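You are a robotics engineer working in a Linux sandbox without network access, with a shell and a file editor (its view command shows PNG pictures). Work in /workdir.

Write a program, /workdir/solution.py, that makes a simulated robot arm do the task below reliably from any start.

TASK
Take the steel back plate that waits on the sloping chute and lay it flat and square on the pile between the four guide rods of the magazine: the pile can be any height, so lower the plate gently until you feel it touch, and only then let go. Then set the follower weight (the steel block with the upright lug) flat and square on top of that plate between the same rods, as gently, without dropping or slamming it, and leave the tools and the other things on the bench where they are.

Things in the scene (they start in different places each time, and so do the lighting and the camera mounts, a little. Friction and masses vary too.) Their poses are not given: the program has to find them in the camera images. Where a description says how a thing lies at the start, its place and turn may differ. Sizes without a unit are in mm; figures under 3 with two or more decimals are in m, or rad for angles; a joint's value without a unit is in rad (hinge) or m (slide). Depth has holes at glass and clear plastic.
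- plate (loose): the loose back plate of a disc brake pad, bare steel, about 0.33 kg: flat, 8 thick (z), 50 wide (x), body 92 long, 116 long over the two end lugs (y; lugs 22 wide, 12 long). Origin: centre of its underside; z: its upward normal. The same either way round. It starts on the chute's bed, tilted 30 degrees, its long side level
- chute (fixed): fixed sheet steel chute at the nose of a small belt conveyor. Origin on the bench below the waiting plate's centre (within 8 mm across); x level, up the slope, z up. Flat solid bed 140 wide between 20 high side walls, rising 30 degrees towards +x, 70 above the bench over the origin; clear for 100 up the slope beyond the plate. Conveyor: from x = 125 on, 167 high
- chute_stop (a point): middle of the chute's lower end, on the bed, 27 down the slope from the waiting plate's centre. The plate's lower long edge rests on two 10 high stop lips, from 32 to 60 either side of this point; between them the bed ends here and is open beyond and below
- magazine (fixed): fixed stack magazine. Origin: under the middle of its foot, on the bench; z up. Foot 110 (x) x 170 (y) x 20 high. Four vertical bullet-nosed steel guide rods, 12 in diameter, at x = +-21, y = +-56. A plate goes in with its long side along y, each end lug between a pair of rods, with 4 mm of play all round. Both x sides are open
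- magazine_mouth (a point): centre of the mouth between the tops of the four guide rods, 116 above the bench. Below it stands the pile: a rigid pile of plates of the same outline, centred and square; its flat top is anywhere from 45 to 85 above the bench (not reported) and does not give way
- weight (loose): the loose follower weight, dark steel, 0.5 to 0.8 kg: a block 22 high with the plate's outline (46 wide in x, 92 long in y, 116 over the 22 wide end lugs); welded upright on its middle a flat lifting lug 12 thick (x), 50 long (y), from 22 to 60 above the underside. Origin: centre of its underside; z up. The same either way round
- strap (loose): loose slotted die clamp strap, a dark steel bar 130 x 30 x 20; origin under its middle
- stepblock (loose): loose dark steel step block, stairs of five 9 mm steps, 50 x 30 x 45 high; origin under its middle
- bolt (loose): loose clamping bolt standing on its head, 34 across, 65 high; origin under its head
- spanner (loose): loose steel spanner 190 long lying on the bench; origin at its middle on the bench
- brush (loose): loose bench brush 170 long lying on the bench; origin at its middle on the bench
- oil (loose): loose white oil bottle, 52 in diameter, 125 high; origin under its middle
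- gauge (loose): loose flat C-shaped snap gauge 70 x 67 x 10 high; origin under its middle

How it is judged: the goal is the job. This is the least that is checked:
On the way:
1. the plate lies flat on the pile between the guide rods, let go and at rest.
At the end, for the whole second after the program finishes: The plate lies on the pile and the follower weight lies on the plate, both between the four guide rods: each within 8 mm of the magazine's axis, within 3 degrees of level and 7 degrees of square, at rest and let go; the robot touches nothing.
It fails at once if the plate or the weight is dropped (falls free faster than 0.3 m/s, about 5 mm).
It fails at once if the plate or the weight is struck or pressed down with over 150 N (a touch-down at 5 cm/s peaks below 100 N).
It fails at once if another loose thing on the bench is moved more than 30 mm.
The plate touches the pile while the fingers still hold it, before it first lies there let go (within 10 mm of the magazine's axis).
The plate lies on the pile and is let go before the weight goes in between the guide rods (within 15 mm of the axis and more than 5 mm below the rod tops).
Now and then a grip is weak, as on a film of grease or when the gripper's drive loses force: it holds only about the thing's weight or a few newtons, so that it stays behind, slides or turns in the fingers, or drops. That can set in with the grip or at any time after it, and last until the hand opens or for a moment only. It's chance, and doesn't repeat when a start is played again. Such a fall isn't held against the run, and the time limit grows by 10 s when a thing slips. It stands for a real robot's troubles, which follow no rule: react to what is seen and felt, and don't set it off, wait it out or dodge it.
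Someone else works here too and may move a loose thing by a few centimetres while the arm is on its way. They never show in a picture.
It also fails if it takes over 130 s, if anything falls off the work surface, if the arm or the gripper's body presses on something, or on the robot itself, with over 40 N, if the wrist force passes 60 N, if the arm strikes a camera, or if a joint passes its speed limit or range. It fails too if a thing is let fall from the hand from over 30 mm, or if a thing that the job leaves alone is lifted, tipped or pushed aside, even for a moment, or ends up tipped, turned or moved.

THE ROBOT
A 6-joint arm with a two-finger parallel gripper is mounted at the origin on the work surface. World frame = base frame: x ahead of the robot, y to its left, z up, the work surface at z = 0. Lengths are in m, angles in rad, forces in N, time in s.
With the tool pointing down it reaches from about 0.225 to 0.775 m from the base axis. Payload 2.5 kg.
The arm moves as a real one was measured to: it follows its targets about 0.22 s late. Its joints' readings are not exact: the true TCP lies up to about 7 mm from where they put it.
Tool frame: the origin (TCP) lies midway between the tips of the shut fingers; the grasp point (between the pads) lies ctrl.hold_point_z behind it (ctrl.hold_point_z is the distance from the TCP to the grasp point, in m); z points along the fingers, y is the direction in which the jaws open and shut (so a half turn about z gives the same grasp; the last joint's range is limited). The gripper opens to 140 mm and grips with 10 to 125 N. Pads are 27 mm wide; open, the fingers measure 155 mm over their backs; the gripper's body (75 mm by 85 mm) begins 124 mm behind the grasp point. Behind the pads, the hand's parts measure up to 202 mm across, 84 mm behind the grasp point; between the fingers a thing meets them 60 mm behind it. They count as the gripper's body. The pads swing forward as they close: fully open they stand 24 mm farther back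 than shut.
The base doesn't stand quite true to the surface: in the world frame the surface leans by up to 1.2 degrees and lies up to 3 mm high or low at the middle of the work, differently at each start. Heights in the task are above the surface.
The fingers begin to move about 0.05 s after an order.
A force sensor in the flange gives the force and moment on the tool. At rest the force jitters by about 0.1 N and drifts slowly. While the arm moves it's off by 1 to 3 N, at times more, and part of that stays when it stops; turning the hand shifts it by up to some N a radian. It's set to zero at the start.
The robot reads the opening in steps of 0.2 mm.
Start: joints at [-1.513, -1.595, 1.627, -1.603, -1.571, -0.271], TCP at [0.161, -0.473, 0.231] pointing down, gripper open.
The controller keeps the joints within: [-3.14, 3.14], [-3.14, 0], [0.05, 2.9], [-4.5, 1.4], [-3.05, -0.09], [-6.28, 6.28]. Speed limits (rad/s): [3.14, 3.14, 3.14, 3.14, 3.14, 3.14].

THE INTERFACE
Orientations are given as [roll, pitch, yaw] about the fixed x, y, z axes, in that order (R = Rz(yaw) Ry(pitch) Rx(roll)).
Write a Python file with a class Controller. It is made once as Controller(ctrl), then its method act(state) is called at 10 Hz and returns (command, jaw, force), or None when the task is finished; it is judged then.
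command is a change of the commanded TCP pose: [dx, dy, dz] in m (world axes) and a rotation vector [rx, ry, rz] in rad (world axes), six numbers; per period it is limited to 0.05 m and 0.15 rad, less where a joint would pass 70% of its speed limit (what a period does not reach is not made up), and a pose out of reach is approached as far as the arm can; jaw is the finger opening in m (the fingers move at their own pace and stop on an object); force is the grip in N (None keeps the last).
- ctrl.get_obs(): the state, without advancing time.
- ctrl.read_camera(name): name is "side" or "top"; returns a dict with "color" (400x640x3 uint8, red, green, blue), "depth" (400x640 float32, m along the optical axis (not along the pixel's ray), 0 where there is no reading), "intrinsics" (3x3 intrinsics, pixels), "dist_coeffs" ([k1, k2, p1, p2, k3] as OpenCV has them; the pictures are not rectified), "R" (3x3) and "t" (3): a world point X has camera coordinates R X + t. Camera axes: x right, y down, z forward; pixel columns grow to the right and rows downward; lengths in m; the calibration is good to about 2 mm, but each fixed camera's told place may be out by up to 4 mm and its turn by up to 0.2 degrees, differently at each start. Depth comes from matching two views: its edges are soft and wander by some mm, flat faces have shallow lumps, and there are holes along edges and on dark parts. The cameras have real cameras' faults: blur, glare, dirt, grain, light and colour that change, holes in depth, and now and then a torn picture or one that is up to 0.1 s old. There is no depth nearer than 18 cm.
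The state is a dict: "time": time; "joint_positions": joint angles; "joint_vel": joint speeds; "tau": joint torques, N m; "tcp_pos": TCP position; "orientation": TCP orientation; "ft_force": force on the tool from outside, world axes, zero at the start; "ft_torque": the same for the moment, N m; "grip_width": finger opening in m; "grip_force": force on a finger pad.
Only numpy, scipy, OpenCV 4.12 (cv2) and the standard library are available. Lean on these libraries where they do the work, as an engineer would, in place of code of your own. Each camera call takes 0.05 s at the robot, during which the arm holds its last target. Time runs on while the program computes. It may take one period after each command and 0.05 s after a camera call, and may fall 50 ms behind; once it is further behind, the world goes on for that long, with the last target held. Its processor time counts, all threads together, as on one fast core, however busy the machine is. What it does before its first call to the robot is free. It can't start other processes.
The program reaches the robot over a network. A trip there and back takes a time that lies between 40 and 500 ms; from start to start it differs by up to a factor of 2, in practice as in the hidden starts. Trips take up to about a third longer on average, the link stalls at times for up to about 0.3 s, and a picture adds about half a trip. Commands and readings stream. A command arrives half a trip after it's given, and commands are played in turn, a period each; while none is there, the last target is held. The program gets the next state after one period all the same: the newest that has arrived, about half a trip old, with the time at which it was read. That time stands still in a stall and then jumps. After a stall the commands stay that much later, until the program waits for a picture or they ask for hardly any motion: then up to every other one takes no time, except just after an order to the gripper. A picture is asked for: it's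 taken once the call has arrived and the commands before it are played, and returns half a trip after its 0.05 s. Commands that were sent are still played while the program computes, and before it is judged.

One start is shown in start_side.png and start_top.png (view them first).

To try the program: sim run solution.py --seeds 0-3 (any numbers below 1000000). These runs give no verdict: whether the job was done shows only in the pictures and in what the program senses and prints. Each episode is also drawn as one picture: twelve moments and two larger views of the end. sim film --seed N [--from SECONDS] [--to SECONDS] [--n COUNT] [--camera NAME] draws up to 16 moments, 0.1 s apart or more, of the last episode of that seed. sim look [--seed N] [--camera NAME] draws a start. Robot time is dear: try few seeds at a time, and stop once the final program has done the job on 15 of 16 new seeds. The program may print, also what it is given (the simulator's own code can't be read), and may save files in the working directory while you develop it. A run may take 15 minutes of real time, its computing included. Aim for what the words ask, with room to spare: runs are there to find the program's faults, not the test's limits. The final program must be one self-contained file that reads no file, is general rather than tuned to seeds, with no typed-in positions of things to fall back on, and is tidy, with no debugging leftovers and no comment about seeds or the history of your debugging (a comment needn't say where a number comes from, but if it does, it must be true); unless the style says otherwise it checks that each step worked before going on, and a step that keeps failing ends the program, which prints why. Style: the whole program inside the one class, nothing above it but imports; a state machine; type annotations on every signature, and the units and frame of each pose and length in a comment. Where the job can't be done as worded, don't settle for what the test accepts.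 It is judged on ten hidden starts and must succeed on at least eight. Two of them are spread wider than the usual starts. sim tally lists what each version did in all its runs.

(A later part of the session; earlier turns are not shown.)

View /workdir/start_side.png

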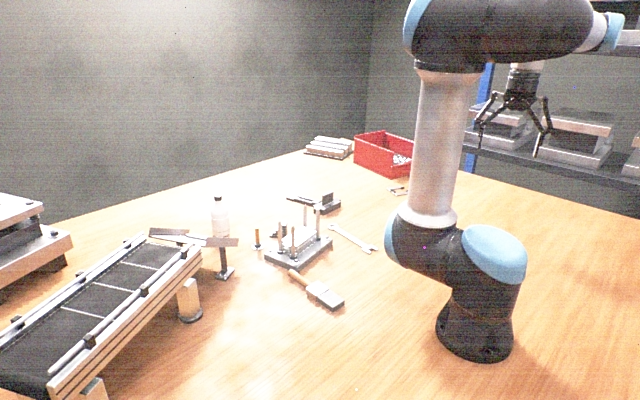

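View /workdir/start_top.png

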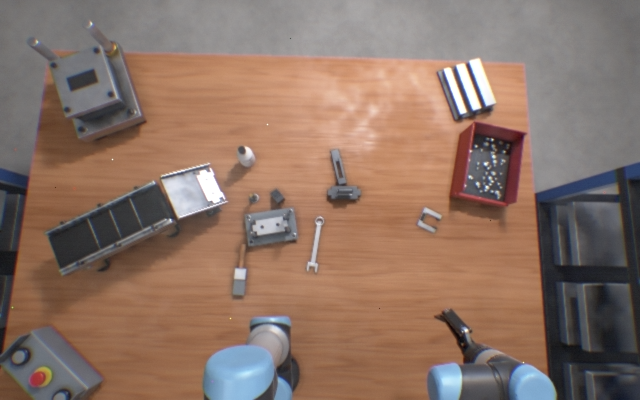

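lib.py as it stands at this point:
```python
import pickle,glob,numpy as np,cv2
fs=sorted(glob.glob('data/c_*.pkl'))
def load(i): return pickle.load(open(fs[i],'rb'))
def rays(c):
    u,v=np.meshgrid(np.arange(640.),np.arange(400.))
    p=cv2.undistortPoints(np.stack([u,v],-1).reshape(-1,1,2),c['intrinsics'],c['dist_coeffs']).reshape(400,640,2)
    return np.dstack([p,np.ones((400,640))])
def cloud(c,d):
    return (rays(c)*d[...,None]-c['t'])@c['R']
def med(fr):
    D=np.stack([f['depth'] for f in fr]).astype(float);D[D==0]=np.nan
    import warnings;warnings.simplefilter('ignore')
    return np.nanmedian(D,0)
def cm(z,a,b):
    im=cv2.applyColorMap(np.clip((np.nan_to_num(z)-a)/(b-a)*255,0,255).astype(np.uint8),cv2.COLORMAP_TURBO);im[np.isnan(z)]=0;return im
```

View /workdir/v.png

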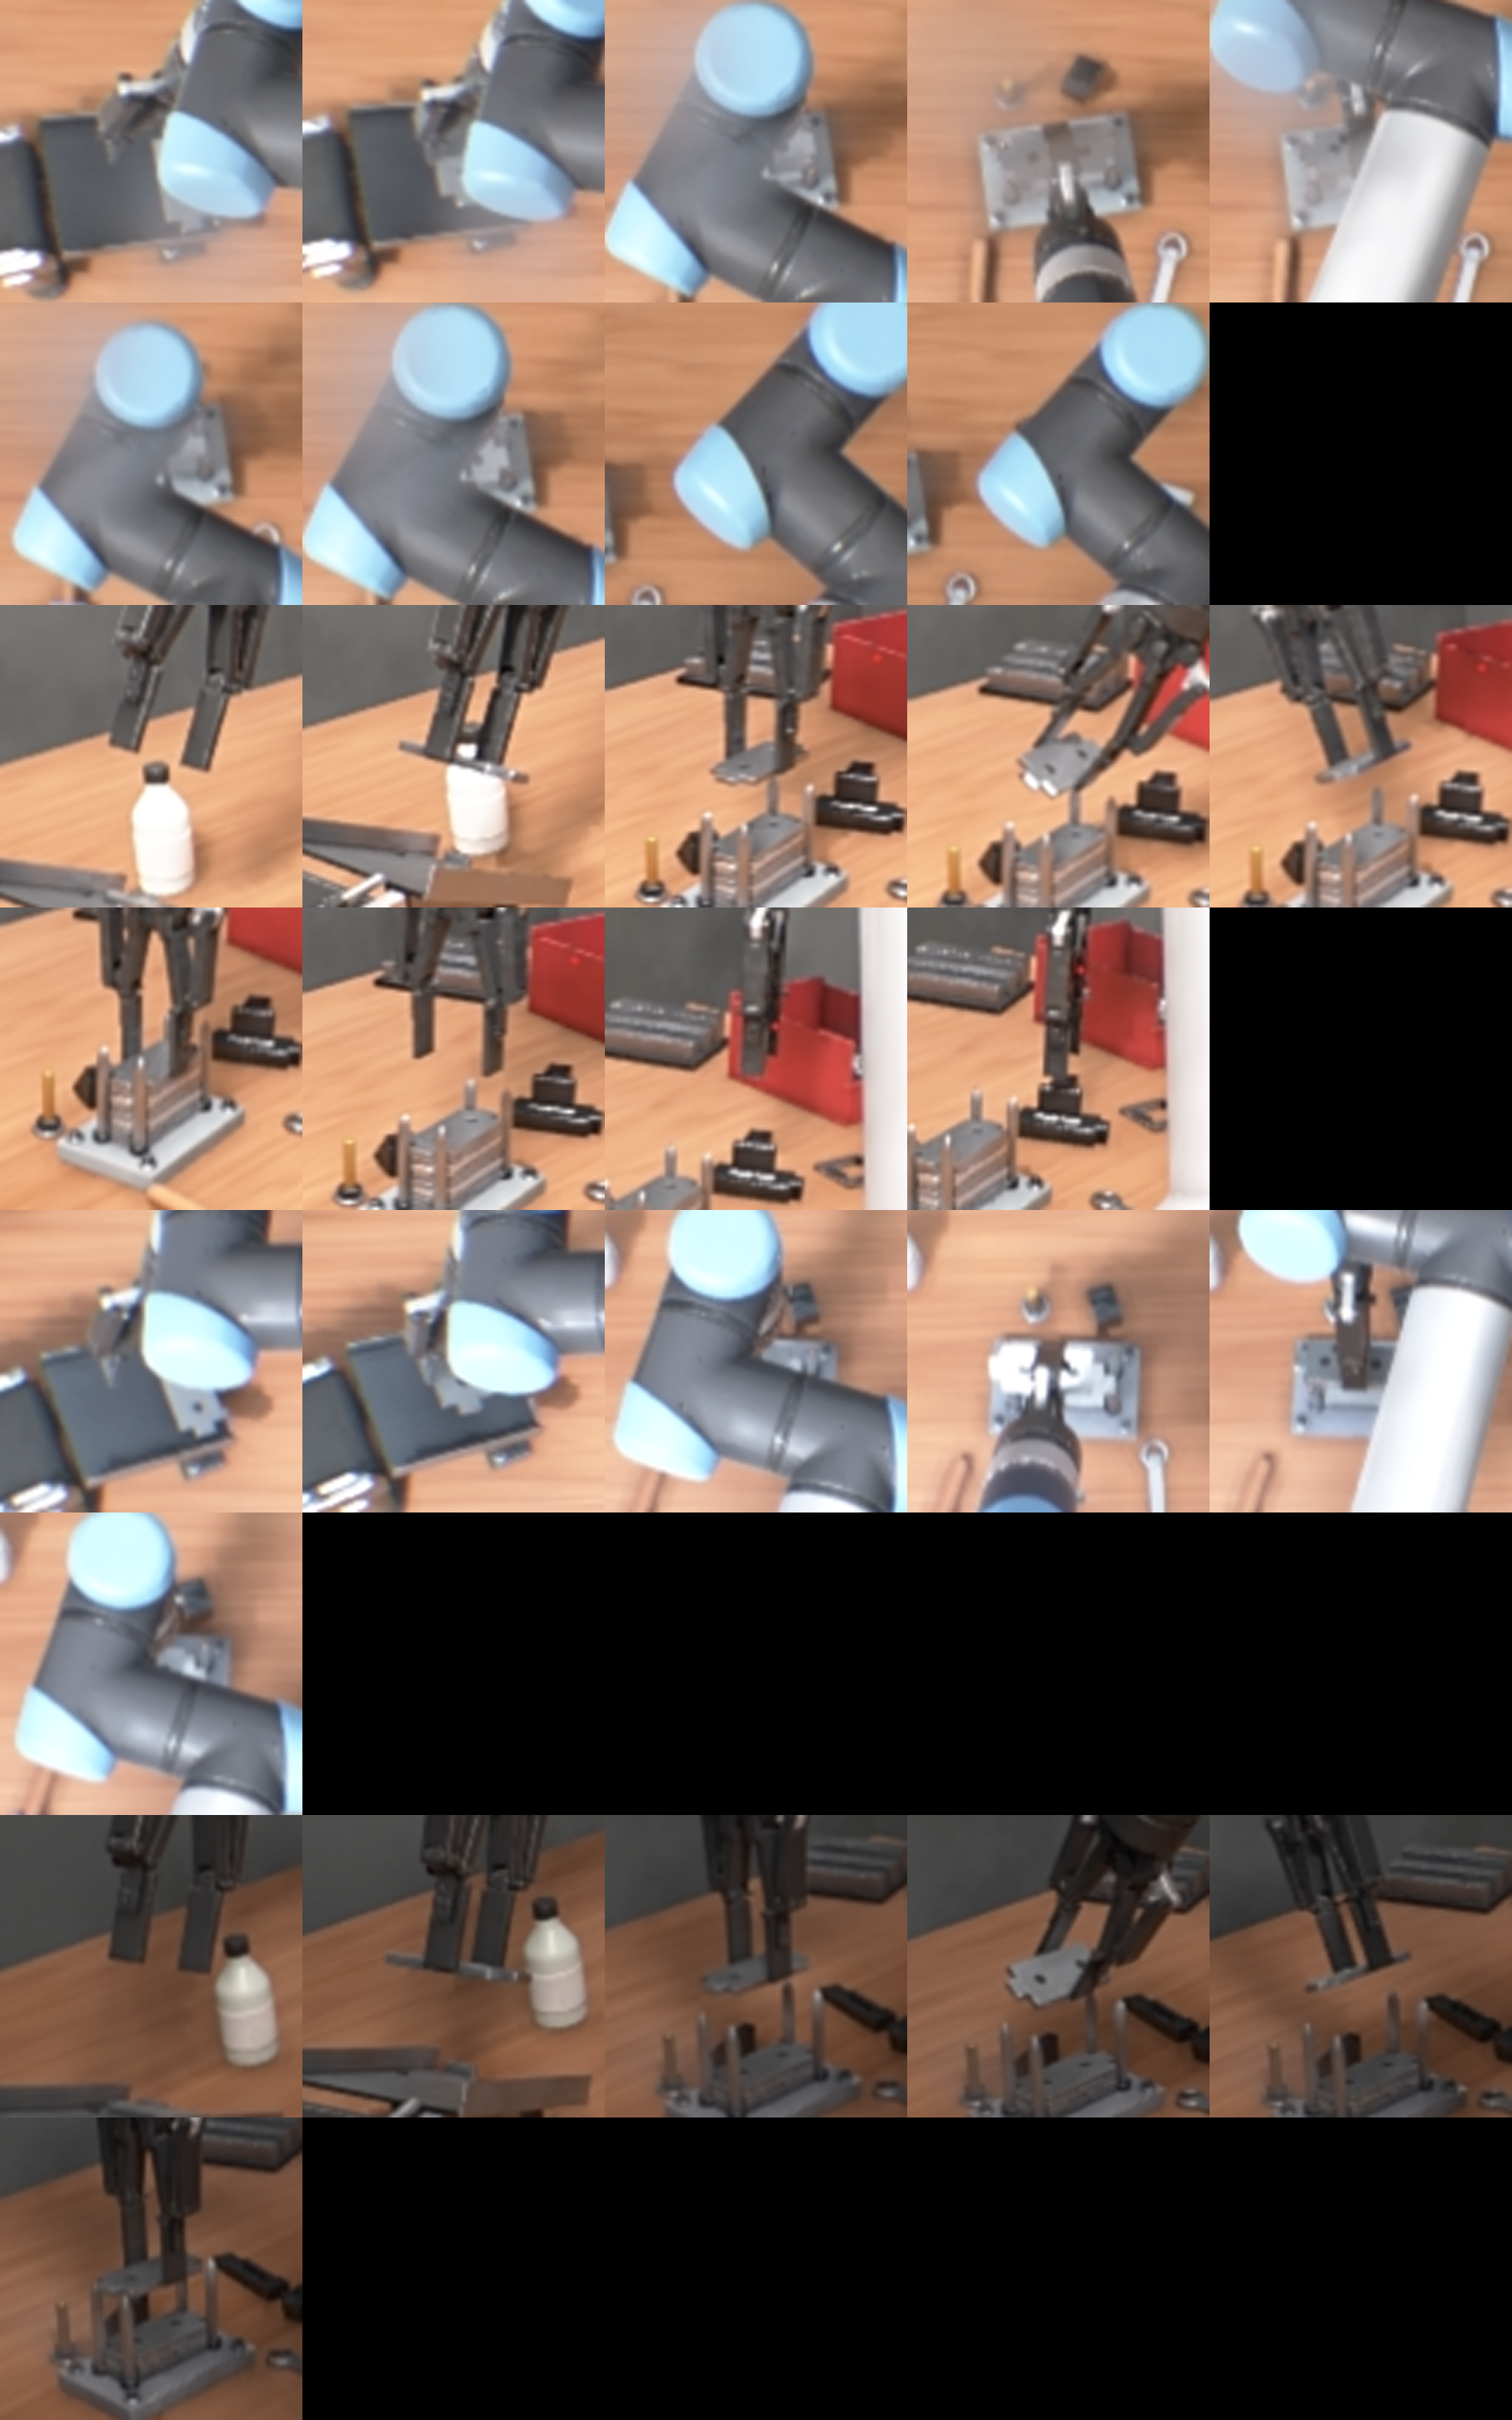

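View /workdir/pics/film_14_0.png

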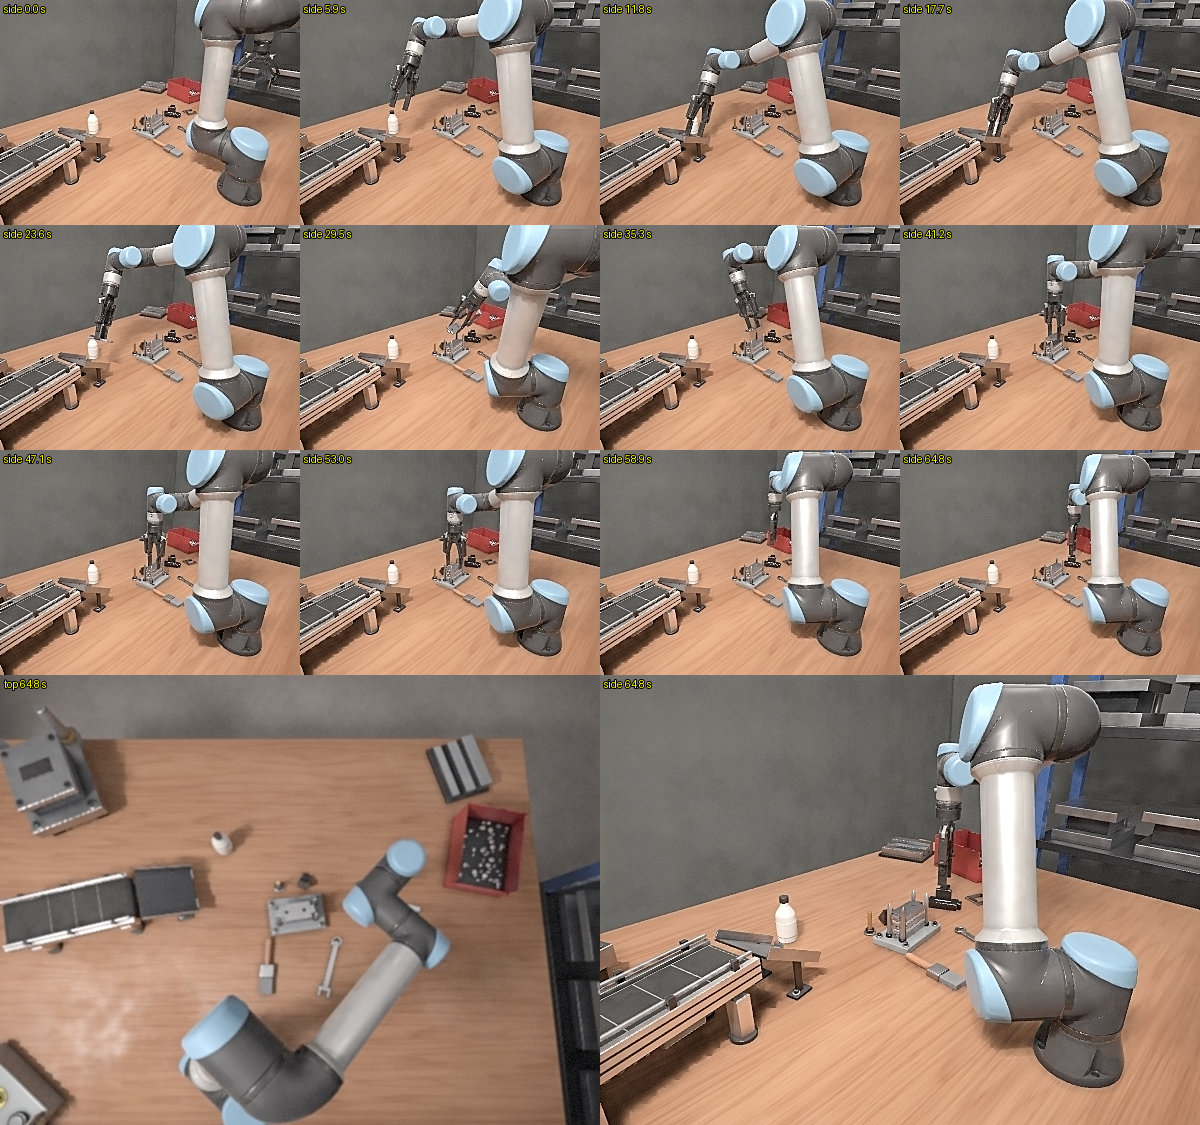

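```bash
cd /workdir; cat > solution.py <<'E'
import itertools
from collections import Counter
from typing import Any, Generator, NamedTuple, Optional, Sequence

import cv2
import numpy as np
from scipy import ndimage
from scipy.spatial.transform import Rotation


class Controller:
    """Lays the back plate, then the follower weight, on the pile in the magazine.

    States: survey, then per part locate -> grasp -> inspect -> insert -> release -> verify.
    A state is a generator: it yields one hand pose per period and returns the next state.
    A failed check raises Trouble, and the recover state leads back to locate.

    Units are m, rad, N and s. A pose is a 4x4 matrix. Frames:
      world  the base frame as the cameras see it; poses are in it unless said otherwise
      robot  the base frame as the joint readings give it; world = robot + self.offset
      bench  the world frame leaned and raised onto the work surface
      hand   origin at the TCP, x along the jaws' travel, z from the tips to the wrist
      part   origin under the part's middle, x across it, y along it, z up
    """

    class Trouble(Exception):
        """A step did not work."""

    class Part(NamedTuple):
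        name: str
        half_width: float   # m, part frame x, of the outline
        thickness: float    # m, part frame z, of the outline
        grip_width: float   # m, part frame x, where the pads hold it
        tip_height: float   # m, part frame z, of the finger tips while they hold it
        opening: float      # m, of the jaws on the way down to it
        set_grip: float     # N, grip while it is lowered into the magazine
        seat_force: float   # N, support from below that shows it is seated

    class View(NamedTuple):
        grad_u: np.ndarray      # Lab colour gradient along the rectified picture's rows
        grad_v: np.ndarray      # the same along its columns
        depth: np.ndarray       # m, along the optical axis
        cloud: np.ndarray       # m, world frame, a point per pixel
        projection: np.ndarray  # 3x4, world frame to pixels
        eye: np.ndarray         # m, world frame, the camera's place

    Steps = Generator[np.ndarray, None, Any]  # yields hand poses, robot frame

    PLATE = Part("plate", 0.025, 0.008, 0.050, 0.0012, 0.078, 45.0, 8.0)
    WEIGHT = Part("weight", 0.023, 0.022, 0.012, 0.030, 0.056, 22.0, 11.0)

    PERIOD = 0.1                # s
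    MAX_TROUBLES = 4            # per state and part
    GRIP = 45.0                 # N
    SLOPE = np.radians(30.0)    # rad, of the chute's bed
    BED_HEIGHT = 0.070          # m, bench frame, under the waiting plate
    ROD_TOP = 0.116             # m, bench frame
    LUG_TOP = 0.060             # m, part frame of the weight
    TRAVEL_HEIGHT = 0.160       # m, bench frame, of the finger tips or the held part
    WRIST_DISTANCE = 0.35       # m, hand frame z, roughly, of the wrist
    CELL = 0.005                # m, of the height map
    MAP_CORNER = np.array([0.05, -0.70])  # m, bench frame x and y of cell (0, 0)
    MAP_SHAPE = (170, 280)      # cells along x and y
    MIN_MATCH = 1.3             # least edge score of a fit, relative to the poses around it
    TOOL_TO_HAND = np.array([[0.0, 1.0, 0.0], [1.0, 0.0, 0.0], [0.0, 0.0, -1.0]])

    def __init__(self, ctrl: Any) -> None:
        self.ctrl = ctrl
        self.obs: dict = {}
        self.state = "survey"
        self.machine = self.run()
        self.part = self.PLATE
        self.holding = False
        self.jaw = self.PLATE.opening             # m
        self.grip = self.GRIP                     # N
        self.command: Optional[np.ndarray] = None  # hand pose, robot frame
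        self.rectify: dict = {}                   # camera name -> undistortion maps
        self.eyes: dict = {}                      # camera name -> its place, m, world frame
        self.bench = np.eye(4)                    # world frame
        self.magazine = np.eye(4)                 # world frame
        self.chute = np.eye(4)                    # world frame, the plate's place on the bed
        self.found = np.eye(4)                    # world frame, the part before it is grasped
        self.in_hand = np.eye(4)                  # hand frame, the held part
        self.pile = 0.0                           # m, bench frame, the top of the pile
        self.first_map = np.zeros(self.MAP_SHAPE)  # m, bench frame, heights at the start
        self.last_map = np.zeros(self.MAP_SHAPE)  # m, bench frame, heights at the last look
        self.offset = np.zeros(3)                 # m, world minus robot frame, near the hand
        self.offset_cov = np.eye(3) * 0.005 ** 2  # m^2
        self.side_shift = np.zeros(3)             # m, world frame, side minus top camera

    # ------------------------------------------------------------------ state machine

    def act(self, state: dict) -> Optional[tuple[np.ndarray, float, float]]:
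        self.obs = state
        if self.command is None:
            self.command = self.hand()
        target = next(self.machine, None)  # hand pose, robot frame
        if target is None:
            return None
        step = np.r_[target[:3, 3] - self.command[:3, 3], self.turn(self.command, target)]
        self.command = target
        return step, self.jaw, self.grip

    def run(self) -> Steps:
        states = {"survey": self.survey, "locate": self.locate, "grasp": self.grasp,
                  "inspect": self.inspect, "insert": self.insert, "release": self.release,
                  "verify": self.verify, "recover": self.recover}
        troubles: Counter = Counter()
        while self.state != "done":
            try:
                self.state = yield from states[self.state]()
            except self.Trouble as trouble:
                self.report(str(trouble))
                troubles[self.state, self.part.name] += 1
                if troubles[self.state, self.part.name] >= self.MAX_TROUBLES:
                    self.report(f"giving up, this step keeps failing: {trouble}")
                    return
                if self.state != "survey":
                    self.state = "recover"
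        self.report("the plate and the weight lie on the pile")

    def report(self, text: str) -> None:
        print(f"{self.obs['time']:6.1f} s  {self.state} {self.part.name}: {text}")

    def survey(self) -> Steps:
        """Finds the bench, the magazine and the chute; two pictures must agree."""
        magazines, piles, maps = [], [], []
        for _ in range(2):
            view = self.look("top")
            if not maps:
                self.bench = self.fit_bench(view)
            maps.append(self.height_map(view))
            magazine, pile = self.find_magazine(view, maps[-1])
            magazines.append(magazine)
            piles.append(pile)
            yield self.command
        if np.linalg.norm(magazines[0][:3, 3] - magazines[1][:3, 3]) > 0.002:
            raise self.Trouble("two pictures disagree on the magazine's place")
        self.magazine, self.pile = magazines[1], float(np.mean(piles))
        self.first_map = np.mean(maps, axis=0)
        self.chute = self.found = self.find_chute(view, self.first_map)
        return "locate"

    def locate(self) -> Steps:
        """Looks for the part with the hand close by, as it may have been moved or dropped."""
        self.jaw, self.grip = self.part.opening, self.GRIP
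        view = yield from self.look_past_hand(self.found)
        if self.is_seated(view):
            self.report("it already lies on the pile")
            return self.next_part(view)
        self.found = self.find_plate(view) if self.part is self.PLATE else self.find_weight(view)
        return "grasp"

    def grasp(self) -> Steps:
        part = self.part
        self.found = place = self.nearer_way_round(self.found)
        self.offset_cov += np.eye(3) * 0.002 ** 2
        if part is self.PLATE:
            yield from self.straddle_plate(place)
        else:
            yield from self.straddle_lug(place)
        while self.jaw > part.grip_width - 0.004:
            self.jaw -= 0.007
            yield self.command
        self.jaw = max(part.grip_width - 0.015, 0.0)
        yield from self.await_jaws(part.opening - 0.004)
        if abs(self.obs["grip_width"] - part.grip_width) > 0.006:
            raise self.Trouble(f"the jaws shut to {self.obs['grip_width'] * 1e3:.0f} mm")
        if self.obs["grip_force"] < self.GRIP / 2:
            raise self.Trouble("the grip is weak")
        self.holding = True
        yield from self.move(self.pose((0, 0, 0.015)) @ self.command, 0.05)
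        yield from self.rise()
        return "inspect"

    def inspect(self) -> Steps:
        """Shows the held part to both cameras, leaning so that the wrist doesn't hide it."""
        self.grip = self.GRIP
        shown = self.showing_pose()
        yield from self.move(self.hand_for(shown @ np.linalg.inv(self.in_hand)), 0.3)
        yield from self.hold(0.3)
        side, top = self.look("side"), self.look("top")
        yield self.command
        self.check_hold()
        self.measure_held(top, side, shown)
        return "insert"

    def insert(self) -> Steps:
        """Feels the way between the rods' noses, then down onto the pile."""
        floor = self.pile + (self.PLATE.thickness if self.part is self.WEIGHT else 0.0)
        self.magazine = self.nearer_way_round(self.magazine)
        yield from self.move(self.hand_in_magazine(self.TRAVEL_HEIGHT - 0.01), 0.25)
        self.grip = self.part.set_grip
        for _ in range(4):
            yield from self.move(self.hand_in_magazine(self.ROD_TOP + 0.007), 0.06)
            free = yield from self.settle()
            if not (yield from self.feel(self.hand_in_magazine(self.ROD_TOP - 0.010),
                                         free, 3.5, 0.003)):
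                break
            push = (self.obs["ft_force"] - free) * (1, 1, 0)  # N, world axes
            if np.linalg.norm(push) < 1.0:
                raise self.Trouble("it stands on a rod's tip")
            self.report("it brushes a rod, moving aside")
            self.offset -= 0.0025 * push / np.linalg.norm(push)
        else:
            raise self.Trouble("it does not go between the rods")
        yield from self.move(self.hand_in_magazine(floor + 0.009), 0.035)
        yield from self.settle()
        if not (yield from self.feel(self.hand_in_magazine(floor - 0.012),
                                     free, self.part.seat_force, 0.0017)):
            raise self.Trouble("no pile was felt")
        touched = self.hand()  # robot frame
        yield from self.move(touched, 0.02)
        support = (yield from self.settle()) - free  # N, world axes
        if support[2] < 2.0:
            raise self.Trouble("the pile does not carry it")
        up = self.magazine[:3, 2]
        early = (touched - self.hand_in_magazine(floor))[:3, 3] @ up  # m
        if early > 0.012:
            raise self.Trouble("it stops short of the pile")
        self.learn_offset(up, -early, 0.001)
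        return "release"

    def release(self) -> Steps:
        self.holding = False
        self.jaw = self.part.grip_width + 0.016
        for _ in range(30):
            yield self.command
            if self.obs["grip_width"] > self.jaw - 0.004:
                break
        else:
            raise self.Trouble("the jaws do not open")
        yield from self.rise()
        return "verify"

    def verify(self) -> Steps:
        self.found = self.magazine
        view = yield from self.look_past_hand(self.magazine)
        if not self.is_seated(view):
            raise self.Trouble("it is not seen lying on the pile")
        return self.next_part(view)

    def recover(self) -> Steps:
        """Backs away upward; a part that is still held is measured again."""
        if not self.holding:
            self.jaw = max(self.obs["grip_width"], self.part.grip_width + 0.016)
            yield from self.move(self.hand() @ self.pose((0, 0, 0.002)), 0.1)
            yield from self.hold(0.3)
        yield from self.rise()
        return "inspect" if self.holding else "locate"

    def next_part(self, view: View) -> str:
        if self.part is self.WEIGHT:
            return "done"
        self.part = self.WEIGHT
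        self.found = self.search(self.first_map, "weight", 1)[0]
        return "locate"

    # ------------------------------------------------------------------ grasping

    def straddle_plate(self, place: np.ndarray) -> Steps:
        """Sets the tips just clear of what the plate (`place`, world frame) lies on."""
        part = self.PLATE
        tips = place @ self.pose((0, 0, -self.swing(part.opening)))  # hand pose, world frame
        yield from self.come_over(tips @ self.pose((0, 0, 0.030)))
        yield from self.move(self.hand_for(tips @ self.pose((0, 0, 0.010))), 0.06)
        free = yield from self.settle()
        if not (yield from self.feel(self.hand_for(tips @ self.pose((0, 0, -0.013))),
                                     free, 2.5, 0.0018)):
            raise self.Trouble("nothing was felt beside the plate")
        touched = self.hand()  # robot frame
        normal = place[:3, 2]
        self.learn_offset(normal, (self.hand_for(tips) - touched)[:3, 3] @ normal, 0.001)
        # On a slope the hand shifts uphill, so that the jaws slide the plate off its stops
        # instead of jamming it against them.
        uphill = 0.012 * place[2, 0]  # m, hand frame x
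        back = part.tip_height + self.swing(part.opening) - self.swing(part.grip_width)  # m
        yield from self.move(touched @ self.pose((0, 0, back)), 0.1)
        yield from self.move(touched @ self.pose((uphill, 0, back)), 0.1)
        self.in_hand = self.pose((0, 0, self.swing(part.grip_width) - part.tip_height))

    def straddle_lug(self, place: np.ndarray) -> Steps:
        """Sets the tips either side of the lug of the weight (`place`, world frame)."""
        tips = place @ self.pose((0, 0, self.LUG_TOP - self.swing(self.WEIGHT.opening)))
        yield from self.come_over(tips @ self.pose((0, 0, 0.006)))
        free = yield from self.settle()
        if (yield from self.feel(self.hand_for(tips @ self.pose((0, 0, -0.005))),
                                 free, 3.0, 0.0025)):
            raise self.Trouble("a finger met something over the weight")
        self.in_hand = self.pose((0, 0, -self.WEIGHT.tip_height))
        yield from self.move(self.hand_for(place @ np.linalg.inv(self.in_hand)), 0.05)

    @staticmethod
    def swing(opening: float) -> float:
        """How far (m, hand frame z) the tips stand behind the TCP at an opening (m).

        The fingers are taken as 0.1 m links, which gives 24 mm at full opening.
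        """
        return 0.1 * (0.9988 - np.sqrt(1.0 - (opening / 0.2 - 0.049) ** 2))

    def await_jaws(self, below: float) -> Steps:
        """Waits until the jaws have come to rest at an opening under `below` (m)."""
        widths = []  # m
        for _ in range(30):
            time = self.obs["time"]
            yield self.command
            if self.obs["time"] > time:
                widths.append(self.obs["grip_width"])
            if len(widths) > 3 and widths[-1] < below and np.ptp(widths[-3:]) < 0.0005:
                return

    def check_hold(self) -> None:
        if self.holding and self.obs["grip_width"] < self.part.grip_width - 0.007:
            self.holding = False
            self.found = self.hand()
            raise self.Trouble("it slipped out of the fingers")

    # ------------------------------------------------------------------ motion

    @staticmethod
    def pose(shift: Sequence[float] = (0, 0, 0), turn: Sequence[float] = (0, 0, 0)) -> np.ndarray:
        """The pose with this shift (m) and rotation vector (rad), in any frame."""
        pose = np.eye(4)
        pose[:3, :3] = cv2.Rodrigues(np.array(turn, float))[0]
        pose[:3, 3] = shift
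        return pose

    @staticmethod
    def turn(start: np.ndarray, end: np.ndarray) -> np.ndarray:
        """The rotation vector (rad) between two poses, in the frame they are given in."""
        return Rotation.from_matrix(end[:3, :3] @ start[:3, :3].T).as_rotvec()

    def hand(self) -> np.ndarray:
        """The measured hand pose, robot frame."""
        pose = self.pose(self.obs["tcp_pos"])
        pose[:3, :3] = (Rotation.from_euler("xyz", self.obs["orientation"]).as_matrix()
                        @ self.TOOL_TO_HAND)
        return pose

    def hand_for(self, seen: np.ndarray) -> np.ndarray:
        """A hand pose in the world frame, turned into the robot frame."""
        return self.pose(-self.offset) @ seen

    def hand_in_magazine(self, height: float) -> np.ndarray:
        """The hand pose (robot frame) that holds the part at a height (m, magazine frame)."""
        return self.hand_for(self.magazine @ self.pose((0, 0, height))
                             @ np.linalg.inv(self.in_hand))

    def nearer_way_round(self, place: np.ndarray) -> np.ndarray:
        """`place` (world frame) or its half turn about z, whichever the hand is nearer to."""
        if place[:2, 0] @ self.command[:2, 0] >= 0:
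            return place
        return place @ self.pose(turn=(0, 0, np.pi))

    def move(self, target: np.ndarray, speed: float) -> Steps:
        """Moves the hand to `target` (robot frame) at up to `speed` (m/s), arcing round the base."""
        ends = [self.command, target]
        bearings = [np.arctan2(end[1, 3], end[0, 3]) for end in ends]  # rad
        start, goal = [self.pose(turn=(0, 0, -a)) @ end for a, end in zip(bearings, ends)]
        sweep, turn = bearings[1] - bearings[0], self.turn(start, goal)  # rad
        shift = goal[:3, 3] - start[:3, 3]  # m, in the frame that sweeps with the arm
        length = np.hypot(np.linalg.norm(shift), sweep * max(start[0, 3], goal[0, 3]))  # m
        angle = max(abs(sweep), np.linalg.norm(turn), np.linalg.norm(self.turn(*ends)))  # rad
        count = int(np.ceil(1.5 * max(length / speed, angle / 1.15) / self.PERIOD)) + 1
        for u in np.arange(1, count + 1) / count:
            u = u * u * (3 - 2 * u)
            between = self.pose(turn=u * turn) @ start
            between[:3, 3] = start[:3, 3] + u * shift
            yield self.pose(turn=(0, 0, bearings[0] + u * sweep)) @ between
            self.check_hold()

    def hold(self, seconds: float) -> Steps:
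        for _ in range(round(seconds / self.PERIOD)):
            yield self.command
            self.check_hold()

    def settle(self) -> Steps:
        """Waits for the arm to arrive; returns the force on the tool there (N, world axes)."""
        forces = []
        for _ in range(35):
            yield from self.hold(self.PERIOD)
            if np.linalg.norm(self.obs["tcp_pos"] - self.command[:3, 3]) < 0.0015:
                forces.append(self.obs["ft_force"])
                if len(forces) == 4:
                    return np.mean(forces[1:], axis=0)
        self.command = self.hand()
        raise self.Trouble("the arm does not reach its target")

    def feel(self, target: np.ndarray, free: np.ndarray, limit: float, lead: float) -> Steps:
        """Creeps to `target` (hand pose, robot frame); returns whether it met resistance.

        Resistance is a push of `limit` (N) back along the way, beyond `free` (N, world axes).
        The command never runs more than `lead` (m) ahead of the measured pose, which bounds
        the force however late the readings come.
        """
        way = target[:3, 3] - self.command[:3, 3]  # m, robot frame
        way /= np.linalg.norm(way)
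        for _ in range(250):
            if (free - self.obs["ft_force"]) @ way > limit:
                return True
            if (target[:3, 3] - self.obs["tcp_pos"]) @ way < 0.001:
                return False
            ahead = (self.command[:3, 3] - self.obs["tcp_pos"]) @ way  # m
            left = (target[:3, 3] - self.command[:3, 3]) @ way  # m
            yield self.pose(way * max(0.0, min(lead - ahead, lead / 6, left))) @ self.command
            self.check_hold()
        raise self.Trouble("the arm makes no headway")

    def height(self, place: np.ndarray) -> float:
        """The height (m) over the bench of a pose in the world frame."""
        return (place[:3, 3] - self.bench[:3, 3]) @ self.bench[:3, 2]

    def rise(self) -> Steps:
        """Lifts the hand, and what it holds, square to the bench up to travel height."""
        lowest = self.command @ self.in_hand if self.holding else self.command  # robot frame
        lift = self.TRAVEL_HEIGHT - self.height(lowest)  # m
        if lift > 0:
            yield from self.move(self.pose(lift * self.bench[:3, 2]) @ self.command, 0.18)

    def come_over(self, target: np.ndarray) -> Steps:
        """Travels over `target` (hand pose, world frame), then straight down to it."""
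        lift = max(self.TRAVEL_HEIGHT - self.height(target), 0.0)  # m
        yield from self.move(self.hand_for(self.pose((0, 0, lift)) @ target), 0.4)
        yield from self.move(self.hand_for(target), 0.15)

    def look_past_hand(self, place: np.ndarray) -> Steps:
        """Draws the arm back from over `place` (world frame); returns the top camera's view."""
        reach, bearing = np.hypot(*place[:2, 3]), np.arctan2(place[1, 3], place[0, 3])  # m, rad
        wrist = max(0.27, reach - 0.30)  # m, from the base axis
        tips = max(wrist, reach - 0.11)  # m, from the base axis
        lean = np.arcsin((tips - wrist) / self.WRIST_DISTANCE)  # rad, toward the base
        jaws = self.nearer_way_round(place)[:2, 0]
        yield from self.move(
            self.pose(turn=(0, 0, bearing))
            @ self.pose((tips, 0, self.TRAVEL_HEIGHT + 0.02), (0, -lean, 0))
            @ self.pose(turn=(0, 0, np.arctan2(jaws[1], jaws[0]) - bearing)), 0.48)
        view = self.look("top")
        self.last_map = self.height_map(view)
        yield self.command
        return view

    def showing_pose(self) -> np.ndarray:
        """A part pose (world frame) near the magazine, over bare bench, that both cameras see."""
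        if "side" not in self.eyes:
            self.look("side")
        spots = self.cell_centres()[::4, ::4].reshape(-1, 2)  # m, bench frame
        reach = np.linalg.norm(spots, axis=1)  # m
        sight = spots - self.eyes["side"][:2]  # m
        past_base = (abs(spots[:, 0] * sight[:, 1] - spots[:, 1] * sight[:, 0])
                     / np.linalg.norm(sight, axis=1))  # m, from the line of sight to the base axis
        spots = spots[(reach > 0.49) & (reach < 0.70) & (past_base > 0.29)]
        clutter = np.clip(self.last_map - 0.007, 0.0, 0.03) / 0.03
        clutter[self.footprint(self.found, 0.035, 0.07)] = 0.0
        clutter = ndimage.gaussian_filter(clutter, 0.03 / self.CELL)
        cost = 0.0
        for end, per_metre in ((self.command[:2, 3], 0.3), (self.magazine[:2, 3], 1.0)):
            path = spots + np.linspace(0, 1, 8)[:, None, None] * (end - spots)  # m
            under = ndimage.map_coordinates(clutter, ((path - self.MAP_CORNER) / self.CELL).T)
            length = np.linalg.norm(end - spots, axis=1)  # m
            cost = cost + length * (per_metre + 2.0 * under.mean(axis=1)) + 0.8 * under[:, 0]
        spot = spots[np.argmin(cost)]
        bearing = np.arctan2(spot[1], spot[0])  # rad
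        skew = (np.arctan2(self.magazine[1, 0], self.magazine[0, 0]) - bearing
                + np.pi / 2) % np.pi - np.pi / 2  # rad, the magazine's x axis off the bearing
        level = self.bench @ self.pose((*spot, self.TRAVEL_HEIGHT),
                                       (0, 0, bearing + np.clip(skew, -0.6, 0.6)))
        eye = self.into(level, self.eyes["top"])  # m
        lean = np.arctan2(-eye[0], eye[2]) + 0.42  # rad, toward the base
        return self.nearer_way_round(level @ self.pose(turn=(0, -lean, 0)))

    # ------------------------------------------------------------------ hand-eye agreement

    def learn_offset(self, direction: np.ndarray, error: float, noise: float) -> None:
        """Kalman update: along `direction` (world axes) the offset is `error` +- `noise` (m) more."""
        spread = self.offset_cov @ direction
        gain = spread / (direction @ spread + noise ** 2)
        self.offset = self.offset + gain * error
        self.offset_cov = self.offset_cov - np.outer(gain, spread)

    def measure_held(self, top: View, side: View, shown: np.ndarray) -> None:
        """Updates the offset and the in-hand pose from views of the part near `shown` (world frame)."""
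        solid = [self.solid(self.part)]
        level = np.c_[self.bench[:3, :2].T, np.zeros((2, 3))]
        seen, match = self.fit(top, shown, solid, level * 0.026, (27, 27), hidden=True)
        if match < self.MIN_MATCH:
            raise self.Trouble("the top camera does not make it out in the hand")
        # The side camera tells how far it lies along the top camera's ray, and how it has
        # turned about the jaws' axis.
        ray = self.unit(top.eye - seen[:3, 3])
        across = self.unit(np.cross(ray, side.eye - seen[:3, 3]))
        spans = np.array([[*ray * 0.032, 0, 0, 0], [*across * 0.012, 0, 0, 0],
                          [0, 0, 0, *seen[:3, 0] * 0.45]])
        beside, match = self.fit(side, self.pose(self.side_shift) @ seen, solid, spans,
                                 (27, 11, 19), hidden=True)
        if match >= self.MIN_MATCH:
            shift = (beside - seen)[:3, 3] - self.side_shift  # m, world frame
            if self.part is self.PLATE:  # its height in the hand is known by touch
                self.side_shift += shift
            else:
                seen[:3, 3] += (shift @ ray) * ray
            if np.linalg.norm(self.turn(shown, beside)) > 0.025:
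                seen[:3, :3] = beside[:3, :3]
            seen, _ = self.fit(top, seen, solid, level * 0.004, (7, 7), hidden=True)
        hand = shown @ np.linalg.inv(self.in_hand)  # world frame
        error = (seen - shown)[:3, 3]  # m, world frame
        x_axis, y_axis, z_axis = hand[:3, :3].T
        slide = error @ z_axis if self.part is self.WEIGHT else 0.0  # m, hand frame z
        # The jaws centre the part along x, so an error there is the arm's. Along y the arm's
        # error here and its error at the grasp both count.
        sideways = x_axis if self.part is self.WEIGHT else self.unit(x_axis * (1, 1, 0))
        before = self.offset
        self.offset_cov += np.eye(3) * 0.002 ** 2
        self.learn_offset(sideways, error @ sideways, 0.0006)
        lever = y_axis - self.found[:3, 1]
        self.learn_offset(lever, np.clip(error @ y_axis - (self.offset - before) @ lever,
                                         -0.012, 0.012), 0.003)
        along = (error - (self.offset - before)) @ y_axis  # m, hand frame y
        self.in_hand[:3, :3] = hand[:3, :3].T @ seen[:3, :3]
        self.in_hand[:3, 3] += (0.0, along, slide)

    # ------------------------------------------------------------------ finding things

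    def find_magazine(self, view: View, heights: np.ndarray) -> tuple[np.ndarray, float]:
        """The magazine's pose (world frame) and its pile's height (m, bench frame)."""
        rough = self.search(heights, "magazine", 1)[0]
        pile = float(np.median(self.points_over(view, rough, 0.015, 0.035)[:, 2]))
        foot = np.array([(0.055, 0.085), (-0.055, 0.085), (-0.055, -0.085), (0.055, -0.085)])
        solids = [(foot, 0.0, 0.020), (self.solid(self.PLATE)[0], pile, pile)]
        magazine, match = self.fit_flat(view, rough, solids)
        if match < self.MIN_MATCH or not 0.035 < pile < 0.095:
            raise self.Trouble("the magazine is not found")
        return magazine, pile

    def find_chute(self, view: View, heights: np.ndarray) -> np.ndarray:
        """The pose (world frame) of the plate waiting on the chute's bed."""
        foot = self.search(heights, "chute", 1)[0]
        bed = foot @ self.pose((0, 0, self.BED_HEIGHT), (0, -self.SLOPE, 0))
        plate, match = self.fit_flat(view, bed, [self.solid(self.PLATE)])
        if match < self.MIN_MATCH:
            raise self.Trouble("no plate is seen on the chute")
        x, y, _ = self.into(foot, plate[:3, 3])  # m, chute frame
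        yaw = self.turn(bed, plate) @ bed[:3, 2]  # rad
        bed = (foot @ self.pose((x, y, self.BED_HEIGHT), (0, 0, yaw))
               @ self.pose(turn=(0, -self.SLOPE, 0)))
        return self.fit_flat(view, bed, [self.solid(self.PLATE)])[0]

    def find_plate(self, view: View) -> np.ndarray:
        """The plate's pose (world frame): on the chute, or else where the bench has changed."""
        solid = [self.solid(self.PLATE)]
        plate, match = self.fit_flat(view, self.chute, solid)
        if match >= 1.15 * self.MIN_MATCH:
            return plate
        fits = [self.fit_flat(view, self.rest_on_surface(view, rough), solid)
                for rough in self.search(self.last_map - self.first_map, "plate", 4)]
        plate, match = fits[int(np.argmax([match for _, match in fits]))]
        if match < 1.1 * self.MIN_MATCH:
            raise self.Trouble("the plate is not found")
        return plate

    def rest_on_surface(self, view: View, rough: np.ndarray) -> np.ndarray:
        """A plate pose on the bench (world frame), raised and leaned if depth shows it so."""
        points = self.points_over(view, rough, 0.017, 0.042)  # m, frame of `rough`
        slope_x, slope_y, top = np.linalg.lstsq(
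            np.c_[points[:, :2], np.ones(len(points))], points[:, 2], rcond=None)[0]
        if top < self.PLATE.thickness + 0.004:
            return rough
        return (rough @ self.pose((0, 0, top), (np.arctan(slope_y), -np.arctan(slope_x), 0))
                @ self.pose((0, 0, -self.PLATE.thickness)))

    def find_weight(self, view: View) -> np.ndarray:
        """The pose (world frame) of the weight standing on the bench."""
        for rough in self.search(self.last_map, "weight", 3):
            weight, match = self.fit_flat(view, rough, [self.solid(self.WEIGHT)])
            lug = self.points_over(view, weight, 0.012, 0.025)[:, 2]  # m, part frame
            if match >= self.MIN_MATCH and 0.040 < np.percentile(lug, 85) < 0.075:
                return weight
        raise self.Trouble("the weight is not found standing on the bench")

    def is_seated(self, view: View) -> bool:
        """Whether depth shows the current part lying on the pile."""
        points = self.points_over(view, self.magazine, 0.016, 0.040)  # m, magazine frame
        rise = points[:, 2] - self.pile  # m
        if self.part is self.PLATE:
            ends = [np.median(rise[points[:, 1] * sign > 0.01]) for sign in (-1, 1)]
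            return bool(0.004 < np.mean(ends) < 0.014 and np.ptp(ends) < 0.008)
        lug = np.percentile(rise[abs(points[:, 1]) < 0.02], 85) - self.PLATE.thickness  # m
        return bool(0.040 < lug < self.LUG_TOP + 0.010)

    # ------------------------------------------------------------------ depth

    @staticmethod
    def unit(vector: np.ndarray) -> np.ndarray:
        return vector / np.linalg.norm(vector)

    @staticmethod
    def into(frame: np.ndarray, points: np.ndarray) -> np.ndarray:
        """Points (m, world frame) in the frame with the given pose (world frame)."""
        return (points - frame[:3, 3]) @ frame[:3, :3]

    def look(self, camera: str) -> View:
        shot = self.ctrl.read_camera(camera)
        lens = shot["intrinsics"]
        if camera not in self.rectify:
            self.rectify[camera] = cv2.initUndistortRectifyMap(
                lens, shot["dist_coeffs"], None, lens, shot["depth"].shape[::-1], cv2.CV_32FC1)
        self.eyes[camera] = -shot["R"].T @ shot["t"]
        colour = cv2.remap(shot["color"], *self.rectify[camera], cv2.INTER_CUBIC)
        # Hue counts double: it tells steel from wood, and shadows hardly change it.
        lab = cv2.cvtColor(colour, cv2.COLOR_RGB2Lab) * np.float32([1, 2, 2])
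        lab = cv2.GaussianBlur(lab, (0, 0), 0.6)
        depth = cv2.remap(shot["depth"], *self.rectify[camera], cv2.INTER_NEAREST)
        nearest = ndimage.distance_transform_edt(depth == 0, return_distances=False,
                                                 return_indices=True)
        depth = cv2.medianBlur(depth[tuple(nearest)], 3)
        v, u = np.indices(depth.shape)
        rays = np.dstack([u, v, np.ones_like(u)]) @ (np.linalg.inv(lens).T @ shot["R"])
        return self.View(cv2.Sobel(lab, -1, 1, 0, ksize=1), cv2.Sobel(lab, -1, 0, 1, ksize=1),
                         depth, (rays * depth[..., None]).reshape(-1, 3) + self.eyes[camera],
                         lens @ np.c_[shot["R"], shot["t"]], self.eyes[camera])

    def fit_bench(self, view: View) -> np.ndarray:
        """The bench frame's pose (world frame), from the surface within the arm's reach."""
        points = view.cloud[::7]
        points = points[(np.hypot(points[:, 0], points[:, 1]) < 0.8) & (points[:, 0] > 0.15)
                        & (abs(points[:, 2]) < 0.03)]
        basis = np.c_[points[:, :2], np.ones(len(points))]
        inliers = np.ones(len(points), bool)
        for tolerance in (0.010, 0.006, 0.005, 0.005):  # m
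            plane = np.linalg.lstsq(basis[inliers], points[inliers, 2], rcond=None)[0]
            inliers = abs(basis @ plane - points[:, 2]) < tolerance
        return self.pose((0, 0, plane[2]), (plane[1], -plane[0], 0))

    def height_map(self, view: View) -> np.ndarray:
        """The greatest height (m, bench frame) in each cell, leaving out the raised arm."""
        points = self.into(self.bench, view.cloud)
        cells = np.round((points[:, :2] - self.MAP_CORNER) / self.CELL).astype(int)
        keep = (cells >= 0).all(axis=1) & (cells < self.MAP_SHAPE).all(axis=1) & (points[:, 2] < 0.175)
        heights = np.zeros(self.MAP_SHAPE, np.float32)
        np.maximum.at(heights, tuple(cells[keep].T), points[keep, 2].astype(np.float32))
        return heights

    def cell_centres(self) -> np.ndarray:
        """The x and y (m, bench frame) of every cell of the height map."""
        return self.MAP_CORNER + self.CELL * np.dstack(np.indices(self.MAP_SHAPE))

    def footprint(self, place: np.ndarray, half_x: float, half_y: float) -> np.ndarray:
        """The cells under a rectangle (half sizes in m) about `place` (world frame)."""
        local = np.linalg.inv(self.bench) @ place
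        xy = (self.cell_centres() - local[:2, 3]) @ local[:2, :2]
        return (abs(xy) < (half_x, half_y)).all(axis=2)

    def points_over(self, view: View, place: np.ndarray, half_x: float, half_y: float) -> np.ndarray:
        """Depth points (m, frame of `place`) over a rectangle about `place` (world frame)."""
        points = self.into(place, view.cloud)
        points = points[(abs(points) < (half_x, half_y, 0.175)).all(axis=1)]
        if len(points) < 30:
            raise self.Trouble("the top camera's view is blocked")
        return points

    def relief(self, kind: str, x: np.ndarray, y: np.ndarray) -> tuple[np.ndarray, np.ndarray]:
        """A thing's height (m) at x, y (m, its own frame), and where that height is compared."""
        def box(half_x: float, half_y: float) -> np.ndarray:
            return (abs(x) <= half_x) & (abs(y) <= half_y)

        if kind == "magazine":
            return np.where(box(0.027, 0.058), 0.045, 0.020 * box(0.055, 0.085)), box(0.067, 0.097)
        if kind == "chute":
            bed = self.BED_HEIGHT + x * np.tan(self.SLOPE) + 0.009 * ((x < 0.018) | (abs(y) > 0.065))
            return (bed * ((x > -0.030) & (abs(y) < 0.075)),
                    (x > -0.05) & (x < 0.10) & (abs(y) < 0.095))
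        outline = box(0.024, 0.046) | box(0.011, 0.058)
        if kind == "weight":
            return np.where(box(0.007, 0.025), 0.055, 0.022 * outline), box(0.035, 0.070)
        return 0.009 * outline, box(0.040, 0.073)

    def search(self, heights: np.ndarray, kind: str, count: int) -> list[np.ndarray]:
        """The `count` poses on the bench (world frame) at which a thing best fits the map."""
        ceiling, radius = {"magazine": (0.045, 24), "chute": (0.2, 28),
                           "weight": (0.07, 16), "plate": (0.010, 17)}[kind]  # m, cells
        heights = np.clip(heights, 0.0, ceiling).astype(np.float32)
        if kind == "weight":
            heights[self.footprint(self.magazine, 0.065, 0.095)] = 0.0
        x, y = np.mgrid[-radius:radius + 1, -radius:radius + 1] * self.CELL

        def misfit(patch: np.ndarray, yaws: np.ndarray) -> np.ndarray:
            costs = []
            for cos, sin in zip(np.cos(yaws), np.sin(yaws)):
                relief, mask = self.relief(kind, x * cos + y * sin, y * cos - x * sin)
                relief = cv2.GaussianBlur(relief.astype(np.float32), (0, 0), 0.8)
                costs.append(cv2.matchTemplate(patch, relief, cv2.TM_SQDIFF,
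                                               mask=mask.astype(np.float32)) / mask.sum())
            return np.array(costs)

        coarse_yaws = np.radians(np.arange(0, 360 if kind == "chute" else 180, 15))
        coarse = misfit(heights, coarse_yaws)
        poses = []
        for _ in range(count):
            k, i, j = np.unravel_index(coarse.argmin(), coarse.shape)
            coarse[:, max(i - 8, 0):i + 9, max(j - 8, 0):j + 9] = np.inf
            yaws = coarse_yaws[k] + np.radians(np.arange(-12, 13, 2))
            i, j = max(i - 3, 0), max(j - 3, 0)
            fine = misfit(heights[i:i + 2 * radius + 7, j:j + 2 * radius + 7], yaws)
            k, di, dj = np.unravel_index(fine.argmin(), fine.shape)
            xy = self.MAP_CORNER + self.CELL * (np.array([i + di, j + dj]) + radius)  # m
            poses.append(self.bench @ self.pose((*xy, 0), (0, 0, yaws[k])))
        return poses

    # ------------------------------------------------------------------ colour edges

    @staticmethod
    def solid(part: Part) -> tuple[np.ndarray, float, float]:
        """A part as a prism: anticlockwise outline, bottom and top (m, part frame)."""
        end = np.array([(part.half_width, 0.046), (0.011, 0.046), (0.011, 0.058),
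                        (-0.011, 0.058), (-0.011, 0.046), (-part.half_width, 0.046)])
        return np.r_[end, -end], 0.0, part.thickness

    @staticmethod
    def contour(solids: list, eye: np.ndarray) -> np.ndarray:
        """Five points (m) on each short stretch of the prisms' contour seen from `eye` (m).

        All is in the prisms' own frame; the points are homogeneous.
        """
        stretches = []
        for outline, bottom, top in solids:
            for a, b in zip(outline, np.roll(outline, -1, axis=0)):
                facing = np.dot((b[1] - a[1], a[0] - b[0]), eye[:2] - a) > 0
                count = 5 * int(np.ceil(np.linalg.norm(b - a) / 0.025))
                xy = a + (np.arange(count)[:, None] + 0.5) / count * (b - a)
                stretches.append(np.c_[xy, np.full(count, bottom if facing else top),
                                       np.ones(count)].reshape(-1, 5, 4))
        return np.concatenate(stretches)

    @staticmethod
    def edge_scores(view: View, contour: np.ndarray, poses: np.ndarray) -> np.ndarray:
        """How strongly the colour changes across the contour, for each pose (world frame)."""
        pixels = np.float32(view.projection @ poses) @ np.float32(contour.reshape(-1, 4).T)
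        u, v = pixels[:, 0] / pixels[:, 2], pixels[:, 1] / pixels[:, 2]
        shape = (len(poses), len(contour), 5)
        grad_u, grad_v = [np.einsum("pskc->psc", cv2.remap(grad, u, v, cv2.INTER_LINEAR)
                                    .reshape(*shape, 3)) / 5 for grad in (view.grad_u, view.grad_v)]
        du, dv = [w.reshape(shape)[..., 4] - w.reshape(shape)[..., 0] for w in (u, v)]
        length = np.hypot(du, dv) + 1e-6
        across = np.linalg.norm(grad_u * dv[..., None] - grad_v * du[..., None], axis=2) / length
        return (length * np.sqrt(across + 4.0)).sum(axis=1) / length.sum(axis=1)

    def fit(self, view: View, start: np.ndarray, solids: list, spans: np.ndarray,
            counts: Sequence[int], hidden: bool = False) -> tuple[np.ndarray, float]:
        """The pose near `start` (world frame) that lays the prisms on the picture's edges.

        Each row of `spans` is a way in which the pose may differ, and how far: a shift (m)
        and a rotation vector (rad), world axes. With `hidden`, stretches that depth shows to
        be behind something are left out. Also returns the score relative to the search's mean.
        """
        contour = self.contour(solids, self.into(start, view.eye))
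        if hidden:
            u, v, distance = view.projection @ start @ contour[:, 2].T
            depth = ndimage.map_coordinates(view.depth, [v / distance, u / distance], order=0)
            contour = contour[depth > distance - 0.04]
            if len(contour) < 8:
                return start, 0.0
        best, means = start, []
        for _ in range(4):
            steps = np.array(list(itertools.product(*[np.linspace(-1, 1, n) for n in counts]))) @ spans
            poses = np.tile(best, (len(steps), 1, 1))
            poses[:, :3, :3] = Rotation.from_rotvec(steps[:, 3:]).as_matrix() @ best[:3, :3]
            poses[:, :3, 3] += steps[:, :3]
            scores = self.edge_scores(view, contour, poses)
            best = poses[scores.argmax()]
            means.append(scores.mean())
            spans = spans * 2 / (np.array(counts)[:, None] - 1)
            counts = (5,) * len(counts)
        return best, float(scores.max() / means[0])

    def fit_flat(self, view: View, start: np.ndarray, solids: list) -> tuple[np.ndarray, float]:
        """`fit` for a thing that can only slide and turn in the plane of `start` (world frame)."""
        x_axis, y_axis, z_axis = start[:3, :3].T
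        spans = np.array([[*x_axis * 0.014, 0, 0, 0], [*y_axis * 0.016, 0, 0, 0],
                          [0, 0, 0, *z_axis * 0.16]])
        return self.fit(view, start, solids, spans, (13, 13, 9))
E
cat > off.py <<'E'
from lib import *
from solution import Controller as C
import time
cv2.setNumThreads(1)
np.set_printoptions(precision=2,suppress=True,linewidth=200)
class Fake:
    def __init__(s,d):s.d=d;s.k=0
    def read_camera(s,n):s.k+=1;return s.d[n][s.k%4]
class D(C):
    def fit(s,*a,**k):
        r=C.fit(s,*a,**k);s.m.append(r[1]);return r
for i in range(12):
    d=load(i);c=D(Fake(d));c.m=[];c.obs=d['st'];c.command=c.hand();t=time.process_time()
    list(c.survey());t=time.process_time()-t;m=np.array(c.m);c.m=[]
    ws=[]
    for k in range(4):
        v=c.look('top');c.last_map=c.height_map(v);ws.append(c.find_weight(v)[:2,3]*1e3)
    mw=np.array(c.m);c.m=[]
    for r in c.search(c.last_map,'weight',3)[1:]:c.fit_flat(v,r,[c.solid(c.WEIGHT)])
    for r in c.search(c.last_map-c.first_map,'plate',4):
        try:c.fit_flat(v,c.rest_on_surface(v,r),[c.solid(c.PLATE)])
        except Exception as e:print(e)
    H=c.first_map.copy();xy=c.cell_centres();P=c.chute
    H[c.footprint(c.magazine,.08,.11)]=0;loc=(xy-P[:2,3])@(P[:2,:2]/np.linalg.norm(P[:2,:2],axis=0));H[loc[...,0]>-.05]=0;H[xy[...,0]<.3]=0;H[xy[...,0]>.85]=0;H[xy[...,1]<-.3]=0
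    print(i,'t%.2f'%t,m,mw,np.ptp(ws,axis=0),'false',np.array(c.m),'oil',(loc[H>.1].mean(0)*1e3).round(),'chute',P[:3,3]*1e3,'lvl',P[2,1].round(3))
E
OMP_NUM_THREADS=1 python3 off.py
```

```text
Traceback (most recent call last):
  File "/workdir/off.py", line 17, in <module>
    v=c.look('top');c.last_map=c.height_map(v);ws.append(c.find_weight(v)[:2,3]*1e3)
                                                         ~~~~~~~~~~~~~^^^
  File "/workdir/solution.py", line 577, in find_weight
    raise self.Trouble("the weight is not found standing on the bench")
solution.Controller.Trouble: the weight is not found standing on the bench
```

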